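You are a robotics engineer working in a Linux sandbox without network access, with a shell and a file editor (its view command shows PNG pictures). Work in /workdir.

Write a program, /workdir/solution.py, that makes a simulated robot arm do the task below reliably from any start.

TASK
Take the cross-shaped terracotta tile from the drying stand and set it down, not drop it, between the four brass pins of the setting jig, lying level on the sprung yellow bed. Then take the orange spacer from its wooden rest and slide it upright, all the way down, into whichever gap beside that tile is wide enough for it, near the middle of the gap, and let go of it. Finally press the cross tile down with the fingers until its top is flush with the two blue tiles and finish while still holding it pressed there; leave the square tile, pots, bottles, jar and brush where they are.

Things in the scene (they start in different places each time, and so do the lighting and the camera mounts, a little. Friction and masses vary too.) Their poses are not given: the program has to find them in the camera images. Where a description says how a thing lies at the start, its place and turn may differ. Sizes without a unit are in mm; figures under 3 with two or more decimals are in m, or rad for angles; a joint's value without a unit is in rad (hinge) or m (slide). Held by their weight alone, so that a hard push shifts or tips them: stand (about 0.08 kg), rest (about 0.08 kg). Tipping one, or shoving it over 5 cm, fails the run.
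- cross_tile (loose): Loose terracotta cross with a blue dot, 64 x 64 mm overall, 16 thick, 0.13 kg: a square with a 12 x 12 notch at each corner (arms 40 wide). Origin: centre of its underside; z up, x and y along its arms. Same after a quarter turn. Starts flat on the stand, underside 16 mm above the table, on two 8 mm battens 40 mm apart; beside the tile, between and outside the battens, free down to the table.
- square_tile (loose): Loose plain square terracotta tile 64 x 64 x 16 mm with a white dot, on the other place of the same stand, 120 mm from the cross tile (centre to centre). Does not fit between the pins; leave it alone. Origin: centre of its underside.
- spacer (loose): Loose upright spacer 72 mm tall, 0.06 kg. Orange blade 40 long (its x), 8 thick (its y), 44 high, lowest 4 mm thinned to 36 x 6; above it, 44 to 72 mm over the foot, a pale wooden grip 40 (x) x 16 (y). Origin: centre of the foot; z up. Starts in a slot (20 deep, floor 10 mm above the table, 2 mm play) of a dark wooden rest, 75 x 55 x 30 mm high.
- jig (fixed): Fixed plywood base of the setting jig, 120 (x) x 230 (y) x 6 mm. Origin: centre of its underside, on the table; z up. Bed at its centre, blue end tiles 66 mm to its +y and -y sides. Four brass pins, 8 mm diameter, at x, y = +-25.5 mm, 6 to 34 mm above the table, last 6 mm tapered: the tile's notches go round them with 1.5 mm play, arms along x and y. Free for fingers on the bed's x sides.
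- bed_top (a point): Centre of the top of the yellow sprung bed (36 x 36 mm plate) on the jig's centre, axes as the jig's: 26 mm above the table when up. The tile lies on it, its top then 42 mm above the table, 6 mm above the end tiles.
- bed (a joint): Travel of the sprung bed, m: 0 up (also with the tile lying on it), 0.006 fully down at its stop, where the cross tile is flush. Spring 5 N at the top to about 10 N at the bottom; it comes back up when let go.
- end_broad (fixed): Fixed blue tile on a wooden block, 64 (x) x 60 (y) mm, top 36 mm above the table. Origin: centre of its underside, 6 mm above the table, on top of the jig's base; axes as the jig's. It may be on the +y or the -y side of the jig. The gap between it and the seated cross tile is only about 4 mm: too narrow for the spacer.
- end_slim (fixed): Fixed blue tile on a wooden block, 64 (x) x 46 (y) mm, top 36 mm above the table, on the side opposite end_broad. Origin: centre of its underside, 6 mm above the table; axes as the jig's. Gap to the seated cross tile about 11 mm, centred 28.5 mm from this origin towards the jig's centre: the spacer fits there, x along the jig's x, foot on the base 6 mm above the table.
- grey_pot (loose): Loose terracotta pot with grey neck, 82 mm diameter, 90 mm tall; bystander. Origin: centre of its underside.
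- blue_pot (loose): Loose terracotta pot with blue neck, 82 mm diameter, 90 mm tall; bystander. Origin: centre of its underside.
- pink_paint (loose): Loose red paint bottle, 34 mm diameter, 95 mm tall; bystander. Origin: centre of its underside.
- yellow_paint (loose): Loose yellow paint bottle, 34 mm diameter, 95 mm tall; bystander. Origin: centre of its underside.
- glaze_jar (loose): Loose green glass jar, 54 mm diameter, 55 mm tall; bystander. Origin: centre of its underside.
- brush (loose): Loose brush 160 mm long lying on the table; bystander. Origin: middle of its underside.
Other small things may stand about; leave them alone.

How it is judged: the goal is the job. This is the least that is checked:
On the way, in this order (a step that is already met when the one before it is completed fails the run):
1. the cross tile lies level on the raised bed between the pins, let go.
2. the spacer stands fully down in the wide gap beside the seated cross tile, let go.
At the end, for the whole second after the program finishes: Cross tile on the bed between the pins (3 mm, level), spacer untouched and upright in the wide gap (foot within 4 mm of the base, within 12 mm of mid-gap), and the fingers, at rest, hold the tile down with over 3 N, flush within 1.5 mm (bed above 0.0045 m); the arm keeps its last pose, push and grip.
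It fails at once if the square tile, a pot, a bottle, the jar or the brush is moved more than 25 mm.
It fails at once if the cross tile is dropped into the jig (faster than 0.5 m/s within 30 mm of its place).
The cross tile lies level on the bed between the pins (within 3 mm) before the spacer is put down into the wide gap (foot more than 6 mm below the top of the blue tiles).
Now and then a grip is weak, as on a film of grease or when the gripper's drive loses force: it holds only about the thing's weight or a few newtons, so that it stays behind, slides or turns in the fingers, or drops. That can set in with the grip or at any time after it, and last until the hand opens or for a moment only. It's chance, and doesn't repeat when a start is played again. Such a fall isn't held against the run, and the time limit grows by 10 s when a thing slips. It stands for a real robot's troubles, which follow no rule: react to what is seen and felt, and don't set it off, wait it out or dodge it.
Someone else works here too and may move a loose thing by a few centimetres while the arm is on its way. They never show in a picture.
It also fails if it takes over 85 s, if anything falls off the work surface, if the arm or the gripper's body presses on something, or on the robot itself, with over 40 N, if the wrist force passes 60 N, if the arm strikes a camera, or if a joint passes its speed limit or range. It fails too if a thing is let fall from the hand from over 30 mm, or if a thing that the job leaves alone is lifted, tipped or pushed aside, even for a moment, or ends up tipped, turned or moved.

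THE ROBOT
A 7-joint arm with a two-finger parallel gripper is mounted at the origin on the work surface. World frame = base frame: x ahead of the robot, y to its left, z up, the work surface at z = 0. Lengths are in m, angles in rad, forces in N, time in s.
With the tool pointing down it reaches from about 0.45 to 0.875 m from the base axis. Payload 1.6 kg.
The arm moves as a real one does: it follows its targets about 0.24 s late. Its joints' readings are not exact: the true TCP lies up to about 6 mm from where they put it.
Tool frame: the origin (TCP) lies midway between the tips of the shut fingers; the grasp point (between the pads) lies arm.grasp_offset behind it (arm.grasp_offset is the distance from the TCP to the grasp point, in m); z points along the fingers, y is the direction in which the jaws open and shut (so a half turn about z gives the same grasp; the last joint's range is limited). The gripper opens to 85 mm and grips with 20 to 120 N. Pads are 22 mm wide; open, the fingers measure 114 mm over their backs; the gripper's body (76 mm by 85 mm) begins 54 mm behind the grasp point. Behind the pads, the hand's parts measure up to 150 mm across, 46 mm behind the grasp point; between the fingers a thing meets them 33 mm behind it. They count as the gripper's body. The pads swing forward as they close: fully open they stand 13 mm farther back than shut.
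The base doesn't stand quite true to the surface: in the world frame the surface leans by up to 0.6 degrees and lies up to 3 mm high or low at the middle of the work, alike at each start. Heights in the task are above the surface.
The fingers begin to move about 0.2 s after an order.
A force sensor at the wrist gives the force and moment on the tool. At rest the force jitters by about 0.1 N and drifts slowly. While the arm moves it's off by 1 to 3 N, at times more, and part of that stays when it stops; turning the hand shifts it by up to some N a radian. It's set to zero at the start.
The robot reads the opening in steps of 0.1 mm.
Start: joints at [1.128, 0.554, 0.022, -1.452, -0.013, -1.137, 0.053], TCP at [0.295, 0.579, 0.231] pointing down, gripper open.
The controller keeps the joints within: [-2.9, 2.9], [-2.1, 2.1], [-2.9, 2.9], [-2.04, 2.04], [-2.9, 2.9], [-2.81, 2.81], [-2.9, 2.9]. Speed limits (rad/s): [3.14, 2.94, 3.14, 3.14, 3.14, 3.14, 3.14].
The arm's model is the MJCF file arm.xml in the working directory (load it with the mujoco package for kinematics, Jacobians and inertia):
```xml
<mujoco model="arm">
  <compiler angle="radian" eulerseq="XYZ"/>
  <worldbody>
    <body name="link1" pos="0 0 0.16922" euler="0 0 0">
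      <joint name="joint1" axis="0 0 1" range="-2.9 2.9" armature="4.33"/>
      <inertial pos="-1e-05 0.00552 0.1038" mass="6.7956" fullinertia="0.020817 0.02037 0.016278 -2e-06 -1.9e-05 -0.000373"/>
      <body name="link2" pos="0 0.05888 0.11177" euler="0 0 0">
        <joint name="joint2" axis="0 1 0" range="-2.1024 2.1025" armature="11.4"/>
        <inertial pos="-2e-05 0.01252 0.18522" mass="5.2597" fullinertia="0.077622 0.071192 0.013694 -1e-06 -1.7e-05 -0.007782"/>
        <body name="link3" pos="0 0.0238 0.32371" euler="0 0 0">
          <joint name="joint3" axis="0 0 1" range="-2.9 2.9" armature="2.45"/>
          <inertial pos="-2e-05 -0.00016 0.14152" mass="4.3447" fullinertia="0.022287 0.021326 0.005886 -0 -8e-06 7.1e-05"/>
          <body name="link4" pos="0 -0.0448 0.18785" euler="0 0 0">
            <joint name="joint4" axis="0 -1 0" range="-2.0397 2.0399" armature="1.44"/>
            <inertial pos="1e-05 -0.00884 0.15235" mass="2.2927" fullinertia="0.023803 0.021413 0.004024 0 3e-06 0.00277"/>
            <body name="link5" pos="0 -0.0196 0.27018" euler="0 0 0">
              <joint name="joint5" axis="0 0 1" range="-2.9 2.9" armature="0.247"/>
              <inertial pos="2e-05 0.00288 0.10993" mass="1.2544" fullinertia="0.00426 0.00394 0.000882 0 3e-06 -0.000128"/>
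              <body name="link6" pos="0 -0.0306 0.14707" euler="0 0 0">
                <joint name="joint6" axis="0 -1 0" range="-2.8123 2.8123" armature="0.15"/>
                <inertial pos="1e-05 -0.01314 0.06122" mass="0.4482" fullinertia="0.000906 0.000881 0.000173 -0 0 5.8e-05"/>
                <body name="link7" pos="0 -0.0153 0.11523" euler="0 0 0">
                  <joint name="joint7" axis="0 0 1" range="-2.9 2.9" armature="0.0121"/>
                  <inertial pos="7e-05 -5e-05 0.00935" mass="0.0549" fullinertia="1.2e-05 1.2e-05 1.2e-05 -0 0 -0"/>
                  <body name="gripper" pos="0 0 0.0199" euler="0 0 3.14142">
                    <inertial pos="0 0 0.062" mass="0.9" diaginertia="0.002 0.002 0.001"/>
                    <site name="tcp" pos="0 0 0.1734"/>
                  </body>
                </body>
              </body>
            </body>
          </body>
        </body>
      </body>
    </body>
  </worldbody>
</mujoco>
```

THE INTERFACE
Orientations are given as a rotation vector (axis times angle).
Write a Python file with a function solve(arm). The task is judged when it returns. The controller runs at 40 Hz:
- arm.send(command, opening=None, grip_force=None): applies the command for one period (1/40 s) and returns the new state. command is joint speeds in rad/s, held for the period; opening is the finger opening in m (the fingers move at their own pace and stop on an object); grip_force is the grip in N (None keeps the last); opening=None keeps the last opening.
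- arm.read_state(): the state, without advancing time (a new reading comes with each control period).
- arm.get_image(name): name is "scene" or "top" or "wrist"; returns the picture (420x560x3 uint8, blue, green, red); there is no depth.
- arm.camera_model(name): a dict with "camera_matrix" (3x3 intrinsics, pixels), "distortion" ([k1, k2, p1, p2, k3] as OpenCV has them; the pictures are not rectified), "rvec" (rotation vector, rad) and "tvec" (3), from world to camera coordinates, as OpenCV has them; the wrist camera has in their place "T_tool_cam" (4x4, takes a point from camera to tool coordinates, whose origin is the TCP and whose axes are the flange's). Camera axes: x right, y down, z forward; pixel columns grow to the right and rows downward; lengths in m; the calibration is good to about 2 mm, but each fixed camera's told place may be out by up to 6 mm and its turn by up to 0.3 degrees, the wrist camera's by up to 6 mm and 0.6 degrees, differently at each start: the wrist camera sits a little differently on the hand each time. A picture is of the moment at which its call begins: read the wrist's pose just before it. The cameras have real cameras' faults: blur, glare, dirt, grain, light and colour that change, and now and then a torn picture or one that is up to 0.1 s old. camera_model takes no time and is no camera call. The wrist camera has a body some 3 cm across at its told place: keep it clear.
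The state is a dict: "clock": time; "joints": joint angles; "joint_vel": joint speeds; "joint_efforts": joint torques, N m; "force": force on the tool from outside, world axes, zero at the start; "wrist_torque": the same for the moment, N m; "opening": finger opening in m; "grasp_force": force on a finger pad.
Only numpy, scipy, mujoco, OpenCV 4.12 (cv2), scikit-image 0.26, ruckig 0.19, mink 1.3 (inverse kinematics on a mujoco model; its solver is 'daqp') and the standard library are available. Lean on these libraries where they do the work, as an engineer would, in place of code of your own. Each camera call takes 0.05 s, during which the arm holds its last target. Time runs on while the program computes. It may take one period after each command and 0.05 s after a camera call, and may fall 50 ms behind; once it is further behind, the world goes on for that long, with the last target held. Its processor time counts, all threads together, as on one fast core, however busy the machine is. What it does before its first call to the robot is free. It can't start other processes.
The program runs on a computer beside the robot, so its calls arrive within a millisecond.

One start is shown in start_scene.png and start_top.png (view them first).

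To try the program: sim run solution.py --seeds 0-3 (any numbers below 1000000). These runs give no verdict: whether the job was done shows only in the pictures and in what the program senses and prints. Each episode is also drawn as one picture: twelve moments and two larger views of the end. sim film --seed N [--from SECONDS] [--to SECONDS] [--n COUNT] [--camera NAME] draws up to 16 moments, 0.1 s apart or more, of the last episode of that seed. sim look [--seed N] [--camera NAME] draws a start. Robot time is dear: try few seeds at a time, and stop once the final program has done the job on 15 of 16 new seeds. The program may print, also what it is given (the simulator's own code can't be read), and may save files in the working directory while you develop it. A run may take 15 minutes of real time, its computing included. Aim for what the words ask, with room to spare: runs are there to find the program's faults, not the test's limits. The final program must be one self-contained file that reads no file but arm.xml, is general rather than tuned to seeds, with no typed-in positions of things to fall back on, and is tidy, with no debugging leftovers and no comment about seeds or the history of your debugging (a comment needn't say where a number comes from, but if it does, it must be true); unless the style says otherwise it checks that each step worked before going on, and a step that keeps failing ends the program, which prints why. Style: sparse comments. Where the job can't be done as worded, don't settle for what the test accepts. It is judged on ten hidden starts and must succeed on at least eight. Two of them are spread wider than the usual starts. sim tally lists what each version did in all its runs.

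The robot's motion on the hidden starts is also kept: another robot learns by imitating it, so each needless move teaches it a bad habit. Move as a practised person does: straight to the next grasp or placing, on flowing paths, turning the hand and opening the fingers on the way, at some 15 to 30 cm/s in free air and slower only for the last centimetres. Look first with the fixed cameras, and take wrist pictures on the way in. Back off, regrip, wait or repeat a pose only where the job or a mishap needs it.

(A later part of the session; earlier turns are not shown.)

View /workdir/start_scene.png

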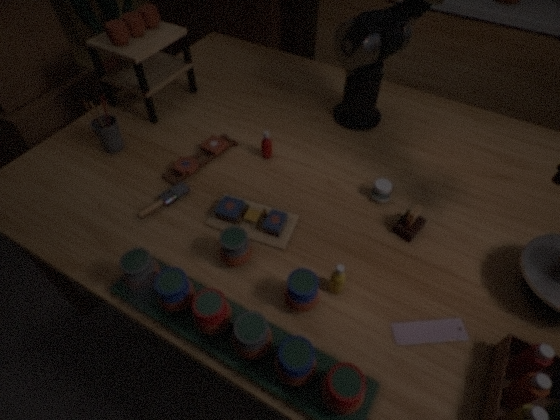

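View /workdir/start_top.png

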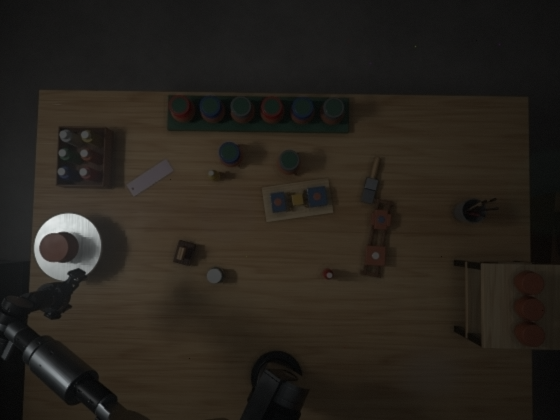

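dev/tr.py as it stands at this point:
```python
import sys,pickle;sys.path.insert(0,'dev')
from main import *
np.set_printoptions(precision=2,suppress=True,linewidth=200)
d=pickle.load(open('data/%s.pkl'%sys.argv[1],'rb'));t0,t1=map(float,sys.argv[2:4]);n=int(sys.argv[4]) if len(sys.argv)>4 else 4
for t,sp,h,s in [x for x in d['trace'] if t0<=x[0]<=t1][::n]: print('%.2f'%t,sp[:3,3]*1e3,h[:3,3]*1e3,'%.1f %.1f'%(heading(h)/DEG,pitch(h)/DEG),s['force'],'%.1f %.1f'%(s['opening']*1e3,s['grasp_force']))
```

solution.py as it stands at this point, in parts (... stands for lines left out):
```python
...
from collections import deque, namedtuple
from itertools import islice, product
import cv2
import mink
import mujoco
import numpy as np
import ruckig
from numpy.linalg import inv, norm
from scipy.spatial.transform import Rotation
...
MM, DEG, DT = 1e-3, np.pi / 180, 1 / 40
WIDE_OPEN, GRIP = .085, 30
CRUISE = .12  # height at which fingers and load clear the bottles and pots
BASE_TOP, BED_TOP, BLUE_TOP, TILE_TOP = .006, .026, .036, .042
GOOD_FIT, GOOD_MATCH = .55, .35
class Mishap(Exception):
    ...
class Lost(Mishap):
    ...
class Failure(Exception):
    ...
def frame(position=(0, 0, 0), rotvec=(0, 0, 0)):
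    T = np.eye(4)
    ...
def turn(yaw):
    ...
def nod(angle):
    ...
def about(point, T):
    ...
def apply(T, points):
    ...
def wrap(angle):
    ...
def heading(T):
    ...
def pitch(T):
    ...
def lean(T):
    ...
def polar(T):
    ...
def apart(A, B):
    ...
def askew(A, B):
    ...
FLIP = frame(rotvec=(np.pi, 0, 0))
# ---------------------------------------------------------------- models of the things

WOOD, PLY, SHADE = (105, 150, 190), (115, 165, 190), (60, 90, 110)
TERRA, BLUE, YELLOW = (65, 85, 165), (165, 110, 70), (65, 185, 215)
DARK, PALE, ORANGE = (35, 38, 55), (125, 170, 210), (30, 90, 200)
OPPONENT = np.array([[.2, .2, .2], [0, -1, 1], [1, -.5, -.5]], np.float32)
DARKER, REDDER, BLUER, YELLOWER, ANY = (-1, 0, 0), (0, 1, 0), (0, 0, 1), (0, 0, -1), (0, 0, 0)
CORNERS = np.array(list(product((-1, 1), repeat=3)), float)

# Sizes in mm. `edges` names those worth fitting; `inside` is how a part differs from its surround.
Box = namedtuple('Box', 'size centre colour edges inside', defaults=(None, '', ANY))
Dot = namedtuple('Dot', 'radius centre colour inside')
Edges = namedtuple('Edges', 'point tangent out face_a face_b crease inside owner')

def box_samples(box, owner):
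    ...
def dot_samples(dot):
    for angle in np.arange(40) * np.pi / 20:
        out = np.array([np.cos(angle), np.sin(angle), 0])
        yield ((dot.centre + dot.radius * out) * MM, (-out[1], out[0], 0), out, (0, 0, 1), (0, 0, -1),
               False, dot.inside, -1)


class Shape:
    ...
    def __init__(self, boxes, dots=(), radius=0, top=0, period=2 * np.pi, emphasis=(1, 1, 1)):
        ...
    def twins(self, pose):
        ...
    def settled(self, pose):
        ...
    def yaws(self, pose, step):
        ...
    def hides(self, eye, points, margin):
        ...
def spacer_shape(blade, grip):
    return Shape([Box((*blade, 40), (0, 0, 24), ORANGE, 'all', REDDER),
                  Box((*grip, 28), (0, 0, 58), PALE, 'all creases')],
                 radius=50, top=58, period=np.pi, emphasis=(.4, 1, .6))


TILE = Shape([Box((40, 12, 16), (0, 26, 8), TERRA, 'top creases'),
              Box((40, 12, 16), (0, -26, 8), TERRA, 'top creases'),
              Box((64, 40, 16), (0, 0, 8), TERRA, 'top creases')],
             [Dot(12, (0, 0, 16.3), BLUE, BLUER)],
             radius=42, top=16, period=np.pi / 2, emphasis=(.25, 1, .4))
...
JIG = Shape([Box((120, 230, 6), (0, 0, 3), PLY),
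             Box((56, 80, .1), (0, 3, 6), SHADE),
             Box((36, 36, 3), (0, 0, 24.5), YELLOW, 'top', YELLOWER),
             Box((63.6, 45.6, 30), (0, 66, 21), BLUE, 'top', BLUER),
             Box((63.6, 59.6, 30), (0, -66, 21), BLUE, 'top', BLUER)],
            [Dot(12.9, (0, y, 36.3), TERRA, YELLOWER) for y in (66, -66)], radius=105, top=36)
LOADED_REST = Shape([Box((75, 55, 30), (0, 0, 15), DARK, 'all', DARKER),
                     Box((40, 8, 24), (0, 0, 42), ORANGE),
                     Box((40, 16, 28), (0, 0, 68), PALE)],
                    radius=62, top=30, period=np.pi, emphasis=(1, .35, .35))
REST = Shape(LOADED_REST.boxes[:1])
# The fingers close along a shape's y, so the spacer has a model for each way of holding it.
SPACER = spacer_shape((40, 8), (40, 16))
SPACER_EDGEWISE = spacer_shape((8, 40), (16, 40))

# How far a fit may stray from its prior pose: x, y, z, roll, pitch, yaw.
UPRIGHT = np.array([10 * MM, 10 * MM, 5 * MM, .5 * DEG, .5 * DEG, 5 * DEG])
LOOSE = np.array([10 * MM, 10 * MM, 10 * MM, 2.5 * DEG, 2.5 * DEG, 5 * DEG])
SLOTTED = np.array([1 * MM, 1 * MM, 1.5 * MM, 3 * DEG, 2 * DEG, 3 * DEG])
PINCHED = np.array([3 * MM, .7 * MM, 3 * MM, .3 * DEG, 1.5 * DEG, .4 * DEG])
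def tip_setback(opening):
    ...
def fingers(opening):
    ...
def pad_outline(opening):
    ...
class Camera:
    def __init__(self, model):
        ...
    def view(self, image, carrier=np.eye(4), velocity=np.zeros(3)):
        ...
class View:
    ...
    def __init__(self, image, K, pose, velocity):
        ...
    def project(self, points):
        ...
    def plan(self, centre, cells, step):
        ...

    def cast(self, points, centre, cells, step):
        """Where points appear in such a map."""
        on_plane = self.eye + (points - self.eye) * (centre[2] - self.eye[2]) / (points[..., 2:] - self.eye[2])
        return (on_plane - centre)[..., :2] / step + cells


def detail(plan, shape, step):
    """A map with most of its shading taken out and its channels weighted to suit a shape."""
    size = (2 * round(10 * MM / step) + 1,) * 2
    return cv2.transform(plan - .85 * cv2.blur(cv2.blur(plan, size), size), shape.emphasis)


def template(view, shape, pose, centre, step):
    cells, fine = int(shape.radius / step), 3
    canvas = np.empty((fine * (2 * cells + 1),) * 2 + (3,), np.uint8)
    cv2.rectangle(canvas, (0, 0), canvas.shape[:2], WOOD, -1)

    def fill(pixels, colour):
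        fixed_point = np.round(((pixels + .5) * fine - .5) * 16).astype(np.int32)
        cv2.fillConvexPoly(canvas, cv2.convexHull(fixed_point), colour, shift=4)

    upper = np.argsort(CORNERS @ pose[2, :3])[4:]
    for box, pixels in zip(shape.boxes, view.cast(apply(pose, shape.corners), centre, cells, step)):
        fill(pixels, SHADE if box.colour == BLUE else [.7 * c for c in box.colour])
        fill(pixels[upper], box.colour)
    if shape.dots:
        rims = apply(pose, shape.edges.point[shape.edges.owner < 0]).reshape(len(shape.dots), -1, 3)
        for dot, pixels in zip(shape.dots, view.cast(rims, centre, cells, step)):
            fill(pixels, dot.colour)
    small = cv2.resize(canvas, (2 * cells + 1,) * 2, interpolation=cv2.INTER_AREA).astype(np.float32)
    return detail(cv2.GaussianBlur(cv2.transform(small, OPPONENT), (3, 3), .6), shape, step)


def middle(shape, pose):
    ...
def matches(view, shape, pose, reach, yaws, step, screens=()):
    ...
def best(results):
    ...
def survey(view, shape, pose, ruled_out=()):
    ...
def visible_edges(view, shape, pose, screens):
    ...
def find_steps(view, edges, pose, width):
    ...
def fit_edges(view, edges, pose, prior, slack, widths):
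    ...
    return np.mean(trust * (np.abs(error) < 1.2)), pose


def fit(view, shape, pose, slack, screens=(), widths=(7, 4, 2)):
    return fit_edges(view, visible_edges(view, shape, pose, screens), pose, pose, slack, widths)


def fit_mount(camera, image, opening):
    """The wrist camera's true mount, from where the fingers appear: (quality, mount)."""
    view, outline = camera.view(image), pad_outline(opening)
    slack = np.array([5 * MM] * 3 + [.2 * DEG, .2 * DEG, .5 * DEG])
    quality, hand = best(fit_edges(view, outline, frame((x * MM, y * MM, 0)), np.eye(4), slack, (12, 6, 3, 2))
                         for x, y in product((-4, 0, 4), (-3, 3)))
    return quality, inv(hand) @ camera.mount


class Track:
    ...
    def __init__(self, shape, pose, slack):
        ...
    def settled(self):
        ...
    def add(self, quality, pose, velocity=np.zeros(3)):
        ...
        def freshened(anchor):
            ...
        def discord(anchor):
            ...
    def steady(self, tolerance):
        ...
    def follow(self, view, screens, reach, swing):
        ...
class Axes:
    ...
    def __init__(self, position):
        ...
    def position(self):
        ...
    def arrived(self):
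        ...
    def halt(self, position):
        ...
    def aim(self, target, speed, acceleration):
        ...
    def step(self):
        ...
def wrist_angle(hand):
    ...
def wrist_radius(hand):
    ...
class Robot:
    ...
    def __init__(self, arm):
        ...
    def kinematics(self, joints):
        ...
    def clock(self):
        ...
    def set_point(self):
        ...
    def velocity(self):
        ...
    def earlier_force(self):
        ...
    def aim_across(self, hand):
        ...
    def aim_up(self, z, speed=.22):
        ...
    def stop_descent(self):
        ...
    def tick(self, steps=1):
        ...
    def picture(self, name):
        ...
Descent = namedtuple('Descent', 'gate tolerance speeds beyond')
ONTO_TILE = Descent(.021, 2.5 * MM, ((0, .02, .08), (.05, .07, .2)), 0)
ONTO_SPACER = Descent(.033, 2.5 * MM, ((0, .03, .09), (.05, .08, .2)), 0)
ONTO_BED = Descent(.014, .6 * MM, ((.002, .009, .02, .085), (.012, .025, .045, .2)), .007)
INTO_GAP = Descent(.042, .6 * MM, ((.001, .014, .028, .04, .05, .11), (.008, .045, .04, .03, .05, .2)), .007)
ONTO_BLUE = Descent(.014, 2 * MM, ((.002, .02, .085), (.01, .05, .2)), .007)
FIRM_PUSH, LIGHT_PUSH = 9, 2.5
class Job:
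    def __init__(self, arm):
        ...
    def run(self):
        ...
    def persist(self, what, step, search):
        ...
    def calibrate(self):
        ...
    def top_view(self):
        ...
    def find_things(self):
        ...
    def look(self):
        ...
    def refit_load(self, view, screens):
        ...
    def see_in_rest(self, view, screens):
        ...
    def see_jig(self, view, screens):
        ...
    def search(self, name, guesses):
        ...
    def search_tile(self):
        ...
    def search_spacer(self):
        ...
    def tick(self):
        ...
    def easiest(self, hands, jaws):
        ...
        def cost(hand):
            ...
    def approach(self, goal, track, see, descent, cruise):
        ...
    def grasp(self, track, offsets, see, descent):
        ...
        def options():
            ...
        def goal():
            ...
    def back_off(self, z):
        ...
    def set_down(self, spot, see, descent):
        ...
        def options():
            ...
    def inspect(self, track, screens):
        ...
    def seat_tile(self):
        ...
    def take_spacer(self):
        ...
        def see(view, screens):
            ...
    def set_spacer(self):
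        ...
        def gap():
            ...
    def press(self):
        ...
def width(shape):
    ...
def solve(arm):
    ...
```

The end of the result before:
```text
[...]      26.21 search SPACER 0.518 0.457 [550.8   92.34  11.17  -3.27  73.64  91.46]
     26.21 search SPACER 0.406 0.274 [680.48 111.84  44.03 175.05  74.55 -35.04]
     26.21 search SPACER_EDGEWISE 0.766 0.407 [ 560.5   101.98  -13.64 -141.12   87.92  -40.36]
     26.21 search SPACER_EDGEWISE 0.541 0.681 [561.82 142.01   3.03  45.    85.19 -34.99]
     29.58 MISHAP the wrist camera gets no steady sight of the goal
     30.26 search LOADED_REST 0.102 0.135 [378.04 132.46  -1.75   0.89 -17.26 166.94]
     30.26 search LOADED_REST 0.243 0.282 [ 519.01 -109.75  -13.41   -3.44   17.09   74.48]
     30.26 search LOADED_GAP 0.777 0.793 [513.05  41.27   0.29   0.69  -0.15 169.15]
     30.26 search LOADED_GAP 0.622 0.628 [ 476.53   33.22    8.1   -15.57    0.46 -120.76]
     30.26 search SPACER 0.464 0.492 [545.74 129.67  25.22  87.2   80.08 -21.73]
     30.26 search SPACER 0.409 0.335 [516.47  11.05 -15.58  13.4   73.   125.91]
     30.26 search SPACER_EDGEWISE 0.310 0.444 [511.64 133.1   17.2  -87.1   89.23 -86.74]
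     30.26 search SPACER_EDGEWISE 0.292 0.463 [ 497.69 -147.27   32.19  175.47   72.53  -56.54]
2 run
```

```bash
cd /workdir; ls -laS data | head -4; ls -t data/*.txt | head -2; grep -h search $(ls -t data/*.txt | head -2 | grep -v 23143118869) | head -24; python - <<'E'
import pickle,cv2,numpy as np
d=pickle.load(open('data/r23143118869.pkl','rb'));P=d['pics']
W=[min(P,key=lambda p:abs(p['t']-t))['im'] for t in(18.18,22.11,26.21)]
cv2.imwrite('pics/f.png',cv2.resize(np.hstack(W),None,fx=1.15,fy=1.15))
E
```

View /workdir/pics/f.png

```bash
cd /workdir; sim film --seed 20 --from 15.5 --to 18 --n 8 --camera wrist
```

```text
total 1176280
-rw-r--r-- 1 agent agent 67108864 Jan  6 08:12 r23160061161.pkl
-rw-r--r-- 1 agent agent 66374054 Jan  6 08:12 r23143118869.pkl
-rw-r--r-- 1 agent agent 55653246 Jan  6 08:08 r22922949997.pkl
data/r23160061161.txt
data/r23143118869.txt
 17.31 search LOADED_REST 0.170 0.286 [ 639.38 -175.78    3.62   -2.05   16.95    0.57]
 17.31 search LOADED_REST 0.100 0.679 [504.47  46.85 -27.24   0.18  12.18   1.94]
 17.31 search LOADED_GAP 0.731 0.587 [475.73  48.97  -5.6  -15.31   1.48 -80.92]
 17.31 search LOADED_GAP 0.550 0.366 [497.9  -16.21  -3.18   0.2  -17.55 -60.79]
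 17.31 search SPACER 0.732 0.362 [ 359.47 -147.29   38.22 -170.53   71.76 -162.42]
 17.31 search SPACER 0.393 0.247 [544.66  30.49  26.18  12.51  66.92 167.55]
 17.31 search SPACER_EDGEWISE 0.473 0.660 [ 522.3   -37.11   20.87  -33.14   74.95 -116.3 ]
 17.31 search SPACER_EDGEWISE 0.364 0.519 [530.32 -80.63  40.69  83.83  79.71 173.95]
 21.14 search LOADED_REST 0.315 0.404 [465.9   46.88  -7.99  14.02  -3.91  91.05]
 21.14 search LOADED_REST 0.271 0.391 [555.02  48.75  -8.43  -0.67  -0.05  89.93]
 21.14 search LOADED_GAP 0.793 0.785 [ 518.99   77.73    1.34    0.72    0.3  -178.73]
 21.14 search LOADED_GAP 0.256 0.571 [490.62  39.05  10.17   0.7  -13.86 -90.07]
 21.14 search SPACER 0.404 0.318 [509.9   28.43   5.94  -7.46  70.57  51.26]
 21.14 search SPACER 0.318 0.482 [498.36  15.71  36.98 161.1   70.09 159.18]
 21.14 search SPACER_EDGEWISE 0.372 0.206 [519.58 -78.89  -4.75  -2.08  72.95  -1.3 ]
 21.14 search SPACER_EDGEWISE 0.338 0.698 [ 559.47  -49.93   22.71   31.09   89.62 -140.63]
 28.53 search LOADED_REST 0.175 0.454 [529.87 184.02  24.75   0.18 -16.1   83.23]
 28.53 search LOADED_REST 0.117 0.822 [522.38  34.61   1.83   4.78  17.22  92.98]
 28.53 search LOADED_GAP 0.727 0.740 [488.39  38.07  -1.7   -1.01 -16.37 -88.7 ]
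 28.53 search LOADED_GAP 0.635 0.705 [ 517.99   66.23   -2.84   17.24    2.08 -169.82]
 28.53 search SPACER 0.394 0.344 [531.04  21.68  13.34  41.22  84.84 175.78]
 28.53 search SPACER 0.302 0.383 [ 522.3   -83.16   35.43 -167.77   73.63  -63.71]
 28.53 search SPACER_EDGEWISE 0.371 0.557 [537.24 -73.8   58.94 177.45  72.87 -88.3 ]
 28.53 search SPACER_EDGEWISE 0.318 0.857 [480.17  46.3   10.43  -2.01  70.28 178.97]
```

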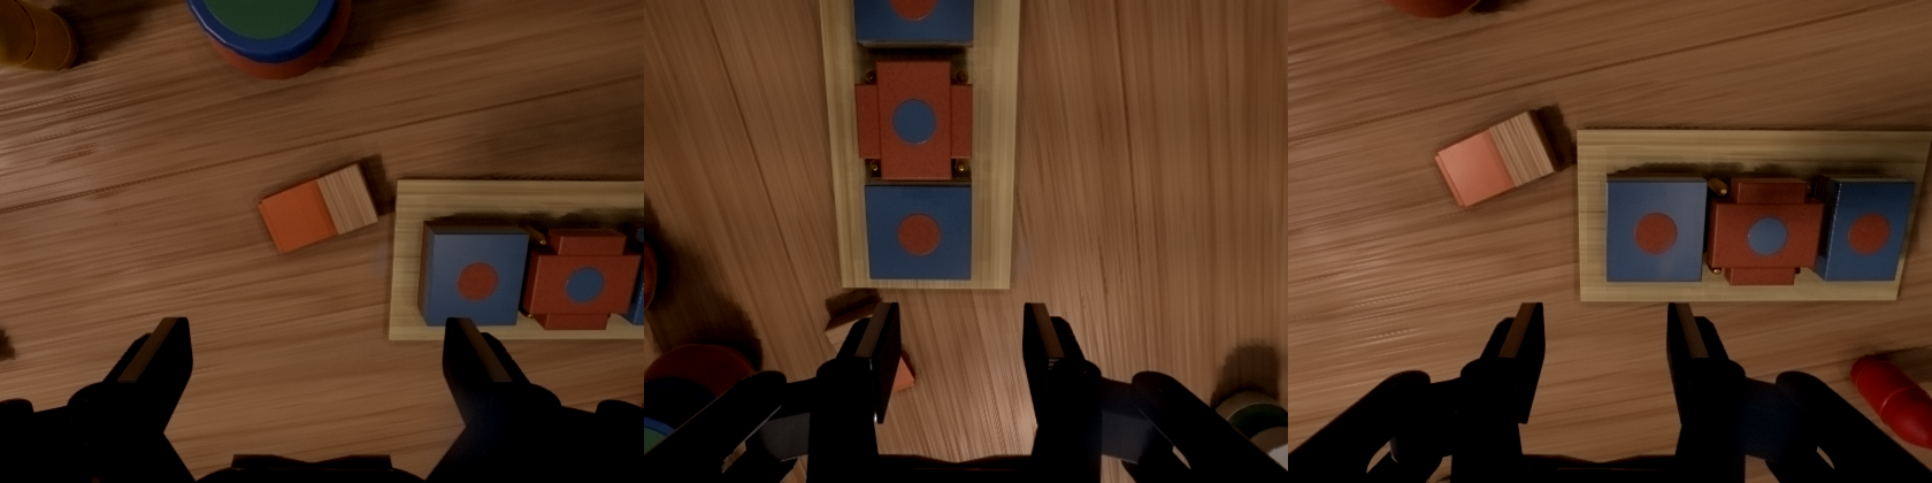

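```text
picture: /workdir/pics/part_0_20.png
```

View /workdir/pics/part_0_20.png

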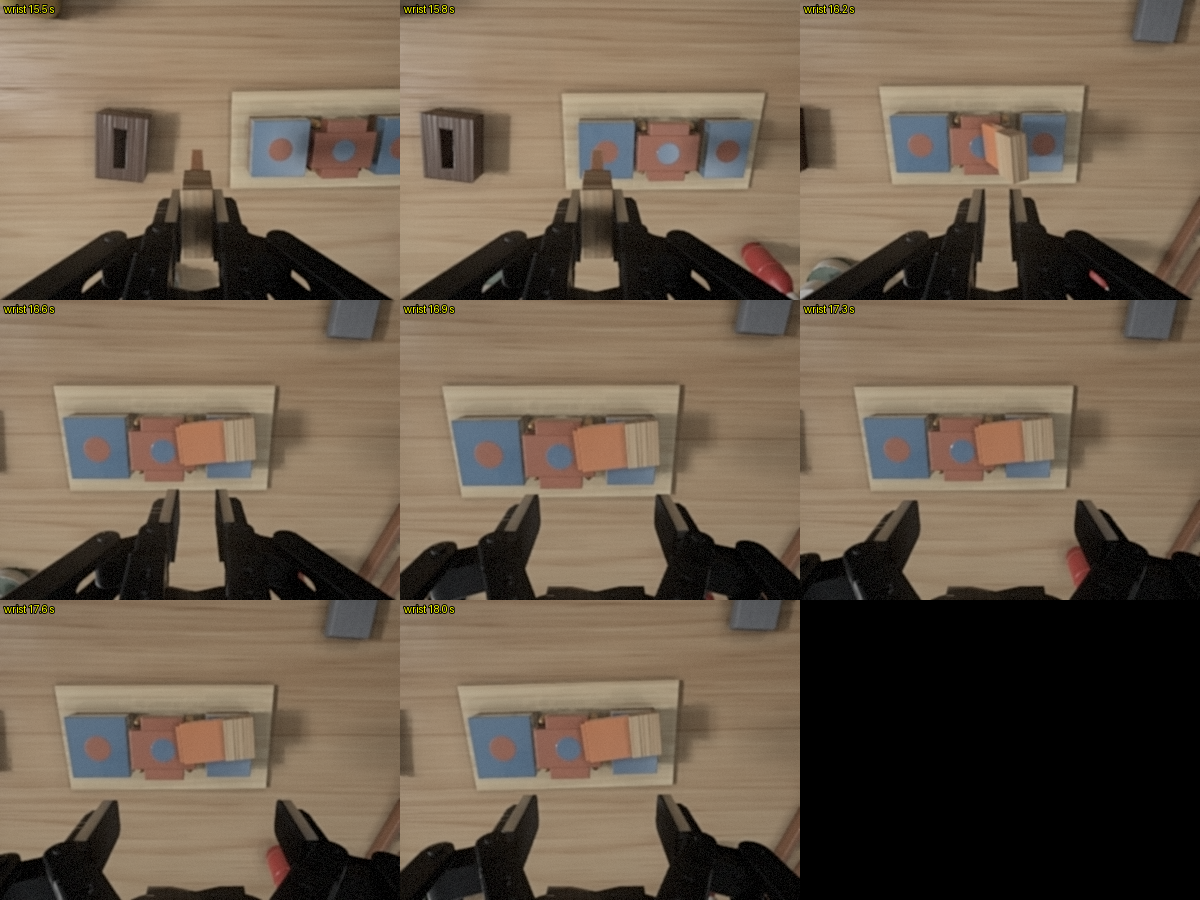

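```bash
cd /workdir; python - <<'E'
s=open('dev/main.py').read()
def rep(a,b):
    global s
    assert s.count(a)==1,(s.count(a),a); s=s.replace(a,b)
rep('''    """A map with most of its shading taken out and its channels weighted to suit a shape."""
    size = (2 * round(10 * MM / step) + 1,) * 2
''','''    """A map with most of its shading taken out and its channels weighted to suit a shape."""
    if shape in SPACERS:
        return outlines(plan)
    size = (2 * round(10 * MM / step) + 1,) * 2
''')
rep("def detail(",'''def outlines(plan):
    """Edge directions and redness: the spacer's grip has the table's colour and shows only by its outline."""
    level = cv2.blur(plan[..., 0], (3, 3)) + 6
    gx, gy = (cv2.Sobel(plan, -1, *order, scale=1 / 4) / level[..., None] for order in ((1, 0), (0, 1)))
    xx, yy, xy = (gx * gx).sum(2), (gy * gy).sum(2), (gx * gy).sum(2)
    energy = xx + yy + .02
    return np.dstack([(xx - yy) / energy, 2 * xy / energy, np.clip(plan[..., 1] / level, 0, 1.6)])


def detail(''')
rep("radius=50, top=58, period=np.pi, emphasis=(.4, 1, .6))","radius=46, top=58, period=np.pi)")
rep("SPACER = spacer_shape((40, 8), (40, 16))\nSPACER_EDGEWISE = spacer_shape((8, 40), (16, 40))","SPACER, SPACER_EDGEWISE = SPACERS = spacer_shape((40, 8), (40, 16)), spacer_shape((8, 40), (16, 40))")
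rep("""Box((40, 64, 16), (0, -37.5, 34), TERRA)], radius=40)""","""Box((40, 64, 16), (0, -37.5, 34), TERRA)],
            [Dot(12.9, (0, 28.5, 36.3), TERRA, YELLOWER)], radius=40)""")
rep("[Dot(12.9, (0, 28.5, 36.3), TERRA, YELLOWER)], radius=40, top=36","GAP.dots, radius=40, top=36")
rep("""    if shape.dots:
        rims = apply(pose, shape.edges.point[shape.edges.owner < 0]).reshape(len(shape.dots), -1, 3)
        for dot, pixels in zip(shape.dots, view.cast(rims, centre, cells, step)):
            fill(pixels, dot.colour)
""","""        for dot in shape.dots:
            if abs(dot.centre[1] - box.centre[1]) < 1 and box.colour != PLY:
                fill(view.cast(apply(pose, (dot.centre + dot.radius * CIRCLE) * MM), centre, cells, step), dot.colour)
""".replace("abs(dot.centre[1] - box.centre[1]) < 1 and box.colour != PLY","dot.centre[:2] == box.centre[:2] and box.colour != PLY").replace(" and box.colour != PLY",""))
rep("CORNERS = np.array","CIRCLE = np.array([(np.cos(a), np.sin(a), 0) for a in np.arange(40) * np.pi / 20])\nCORNERS = np.array")
rep("""    for angle in np.arange(40) * np.pi / 20:
        out = np.array([np.cos(angle), np.sin(angle), 0])
""","""    for out in CIRCLE:
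""")
rep("def fit_mount(",'''def find_fallen_spacer(view, place, screens):
    """The likeliest spacer lying on the table or the jig near a place: (score, shape, pose)."""
    found = []
    for shape, floor in product(SPACERS, (0, BLUE_TOP)):
        lying = frame((place[0, 3] - .036, place[1, 3], floor + shape.halves[1, 0])) @ nod(90 * DEG)
        for score, pose in islice(matches(view, shape, lying, .14, shape.yaws(lying, 10 * DEG), 2.5 * MM, screens), 2):
            quality, pose = fit(view, shape, pose, LOOSE, screens, (9, 6, 3, 2))
            log('search', shape, score, quality, pose)
            found.append((score * quality, shape, pose))
    return best(found)


def fit_mount(''')
open('dev/main.py','w').write(s)
E
cat > dev/t10.py <<'E'
import sys,pickle,glob,time;sys.path.insert(0,'dev')
from main import *
import main
np.set_printoptions(precision=1,suppress=True)
L=[];main.log=lambda *a:L.append(a)
def load(f,t):
    d=pickle.load(open('data/%s.pkl'%f,'rb'));c=Camera(d['m']);p=min(d['pics'],key=lambda p:abs(p['t']-t));c.mount=p['mount']
    im=p['im'] if p['im'].ndim==3 else cv2.imdecode(p['im'],1)
    return c.view(im,p['hand']),p
for a in sys.argv[1:]:
    f,t=a.split(':');v,p=load(f,float(t));scr=[(fingers(p['op']),p['hand'])];L.clear();t0=time.time()
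    find_fallen_spacer(v,p['hand'],scr);print(a,round(time.time()-t0,2))
    for l in sorted(L,key=lambda l:-l[2]*l[3])[:4]:print('   ',l[1] is SPACER,'%.2f %.2f'%l[2:4],apply(l[4],np.array([0,0,.036]))*1e3,round(heading(l[4])/DEG),round(pitch(l[4])/DEG),round(l[4][2,1]/DEG))
    g=JIG.settled(p['poses']['jig'])@frame((0,.0375,0));print('    gap',next(matches(v,LOADED_GAP,g,.008,[0],.002,scr))[0],next(matches(v,GAP,g,.008,[0],.002,scr))[0])
E
python dev/t10.py r23143118869:18.18 r23143118869:22.11 r23143118869:26.21 r23143118869:30.26 r22922949997:19.86 r22922949997:23.9 r22922949997:24.78
```

```text
r23143118869:18.18 0.74
    False 0.55 0.60 [565.3 105.8   1.7] -79 91 -8
    False 0.74 0.41 [561.5 129.   17.6] 101 89 3
    False 0.79 0.36 [560.5 129.5  11.4] 101 90 3
    False 0.47 0.42 [575.2  99.1  49.6] -79 91 -1
    gap 0.11028633117675782 0.3679334223270416
r23143118869:22.11 0.82
    False 0.33 0.54 [488.9 -24.2  46.4] 79 90 0
    False 0.30 0.51 [508.4 -20.5   7. ] 80 90 0
    True 0.34 0.42 [516.1 -21.9  14.3] -13 90 5
    True 0.34 0.37 [531.6 104.9  56.8] 80 90 -2
    gap 0.18951016664505005 0.5861422419548035
r23143118869:26.21 0.84
    True 0.46 0.50 [587.2  65.5  10.9] 12 91 -8
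    False 0.61 0.33 [561.  139.1 -15.5] 101 91 -1
    True 0.37 0.53 [561.3  55.7  38. ] -167 90 4
    True 0.33 0.59 [560.7  53.2  61.7] -170 91 2
    gap 0.1676834464073181 0.6509050726890564
r23143118869:30.26 0.83
    False 0.33 0.53 [489.1 -25.1  50.5] 79 89 0
    True 0.31 0.47 [488.1 -27.4  71.6] 170 92 -3
    False 0.30 0.47 [519.9 -22.6   3.9] 82 91 -2
    False 0.29 0.43 [ 477.  -124.3    8.1] 142 90 1
    gap 0.19051960706710816 0.5770167112350464
r22922949997:19.86 0.82
    True 0.32 0.52 [414.5 186.8   7. ] 177 89 2
    False 0.29 0.42 [447.9 240.3  -9.6] -8 97 -1
    False 0.28 0.41 [577.6 222.3  38.2] 161 91 0
    True 0.29 0.22 [448.8  83.   69.5] -15 93 -6
    gap 0.7126306295394897 0.6332942843437195
r22922949997:23.9 0.81
    False 0.33 0.57 [423.1 154.5  43.5] 172 90 -2
    True 0.29 0.62 [432.1 123.1   7.2] 173 94 3
    False 0.28 0.55 [470.8 237.9  14.9] 82 93 -5
    False 0.29 0.49 [468.1 243.4  41.3] 81 89 0
    gap 0.6739112734794617 0.5938716530799866
r22922949997:24.78 0.79
    True 0.29 0.64 [432.1 123.3   8. ] 174 94 4
    False 0.33 0.52 [422.8 154.2  43. ] 172 90 -2
    False 0.29 0.42 [468.  147.4  42.7] -9 91 1
    True 0.25 0.35 [586.7 134.   23.6] -90 90 -7
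    gap 0.6752798557281494 0.5951916575431824
```

```bash
cd /workdir; cat > dev/t11.py <<'E'
exec(open('dev/t10.py').read().split('for a in')[0])
W=[]
for a in sys.argv[1:]:
    f,t=a.split(':');v,p=load(f,float(t));scr=[(fingers(p['op']),p['hand'])];L.clear();find_fallen_spacer(v,p['hand'],scr);row=[]
    for l in sorted(L,key=lambda l:-l[2]*l[3])[:2]:
        u=cv2.transform(v.image,inv(OPPONENT));u=cv2.resize((u*255/u.max()).clip(0,255).astype(np.uint8),None,fx=3,fy=3)
        for q in v.project(apply(l[4],visible_edges(v,l[1],l[4],scr).point)):cv2.circle(u,tuple((q*3+1).astype(int)),1,(0,255,0),-1)
        c=v.project(apply(l[4],np.array([[0,0,.036]])))[0]*3;row.append(cv2.getRectSubPix(u,(450,450),tuple(map(float,c))))
        ce=middle(l[1],l[4]);T=template(v,l[1],l[4],ce,.0025);n=len(T)//2;I=outlines(v.plan(ce,np.array([n,n]),.0025))
        row.append(cv2.resize((np.vstack([T,I])*100+90).clip(0,255).astype(np.uint8),(225,450),interpolation=0))
    W.append(np.hstack(row))
cv2.imwrite('pics/f.png',np.vstack(W))
E
python dev/t11.py r23143118869:18.18 r23143118869:26.21
```

View /workdir/pics/f.png

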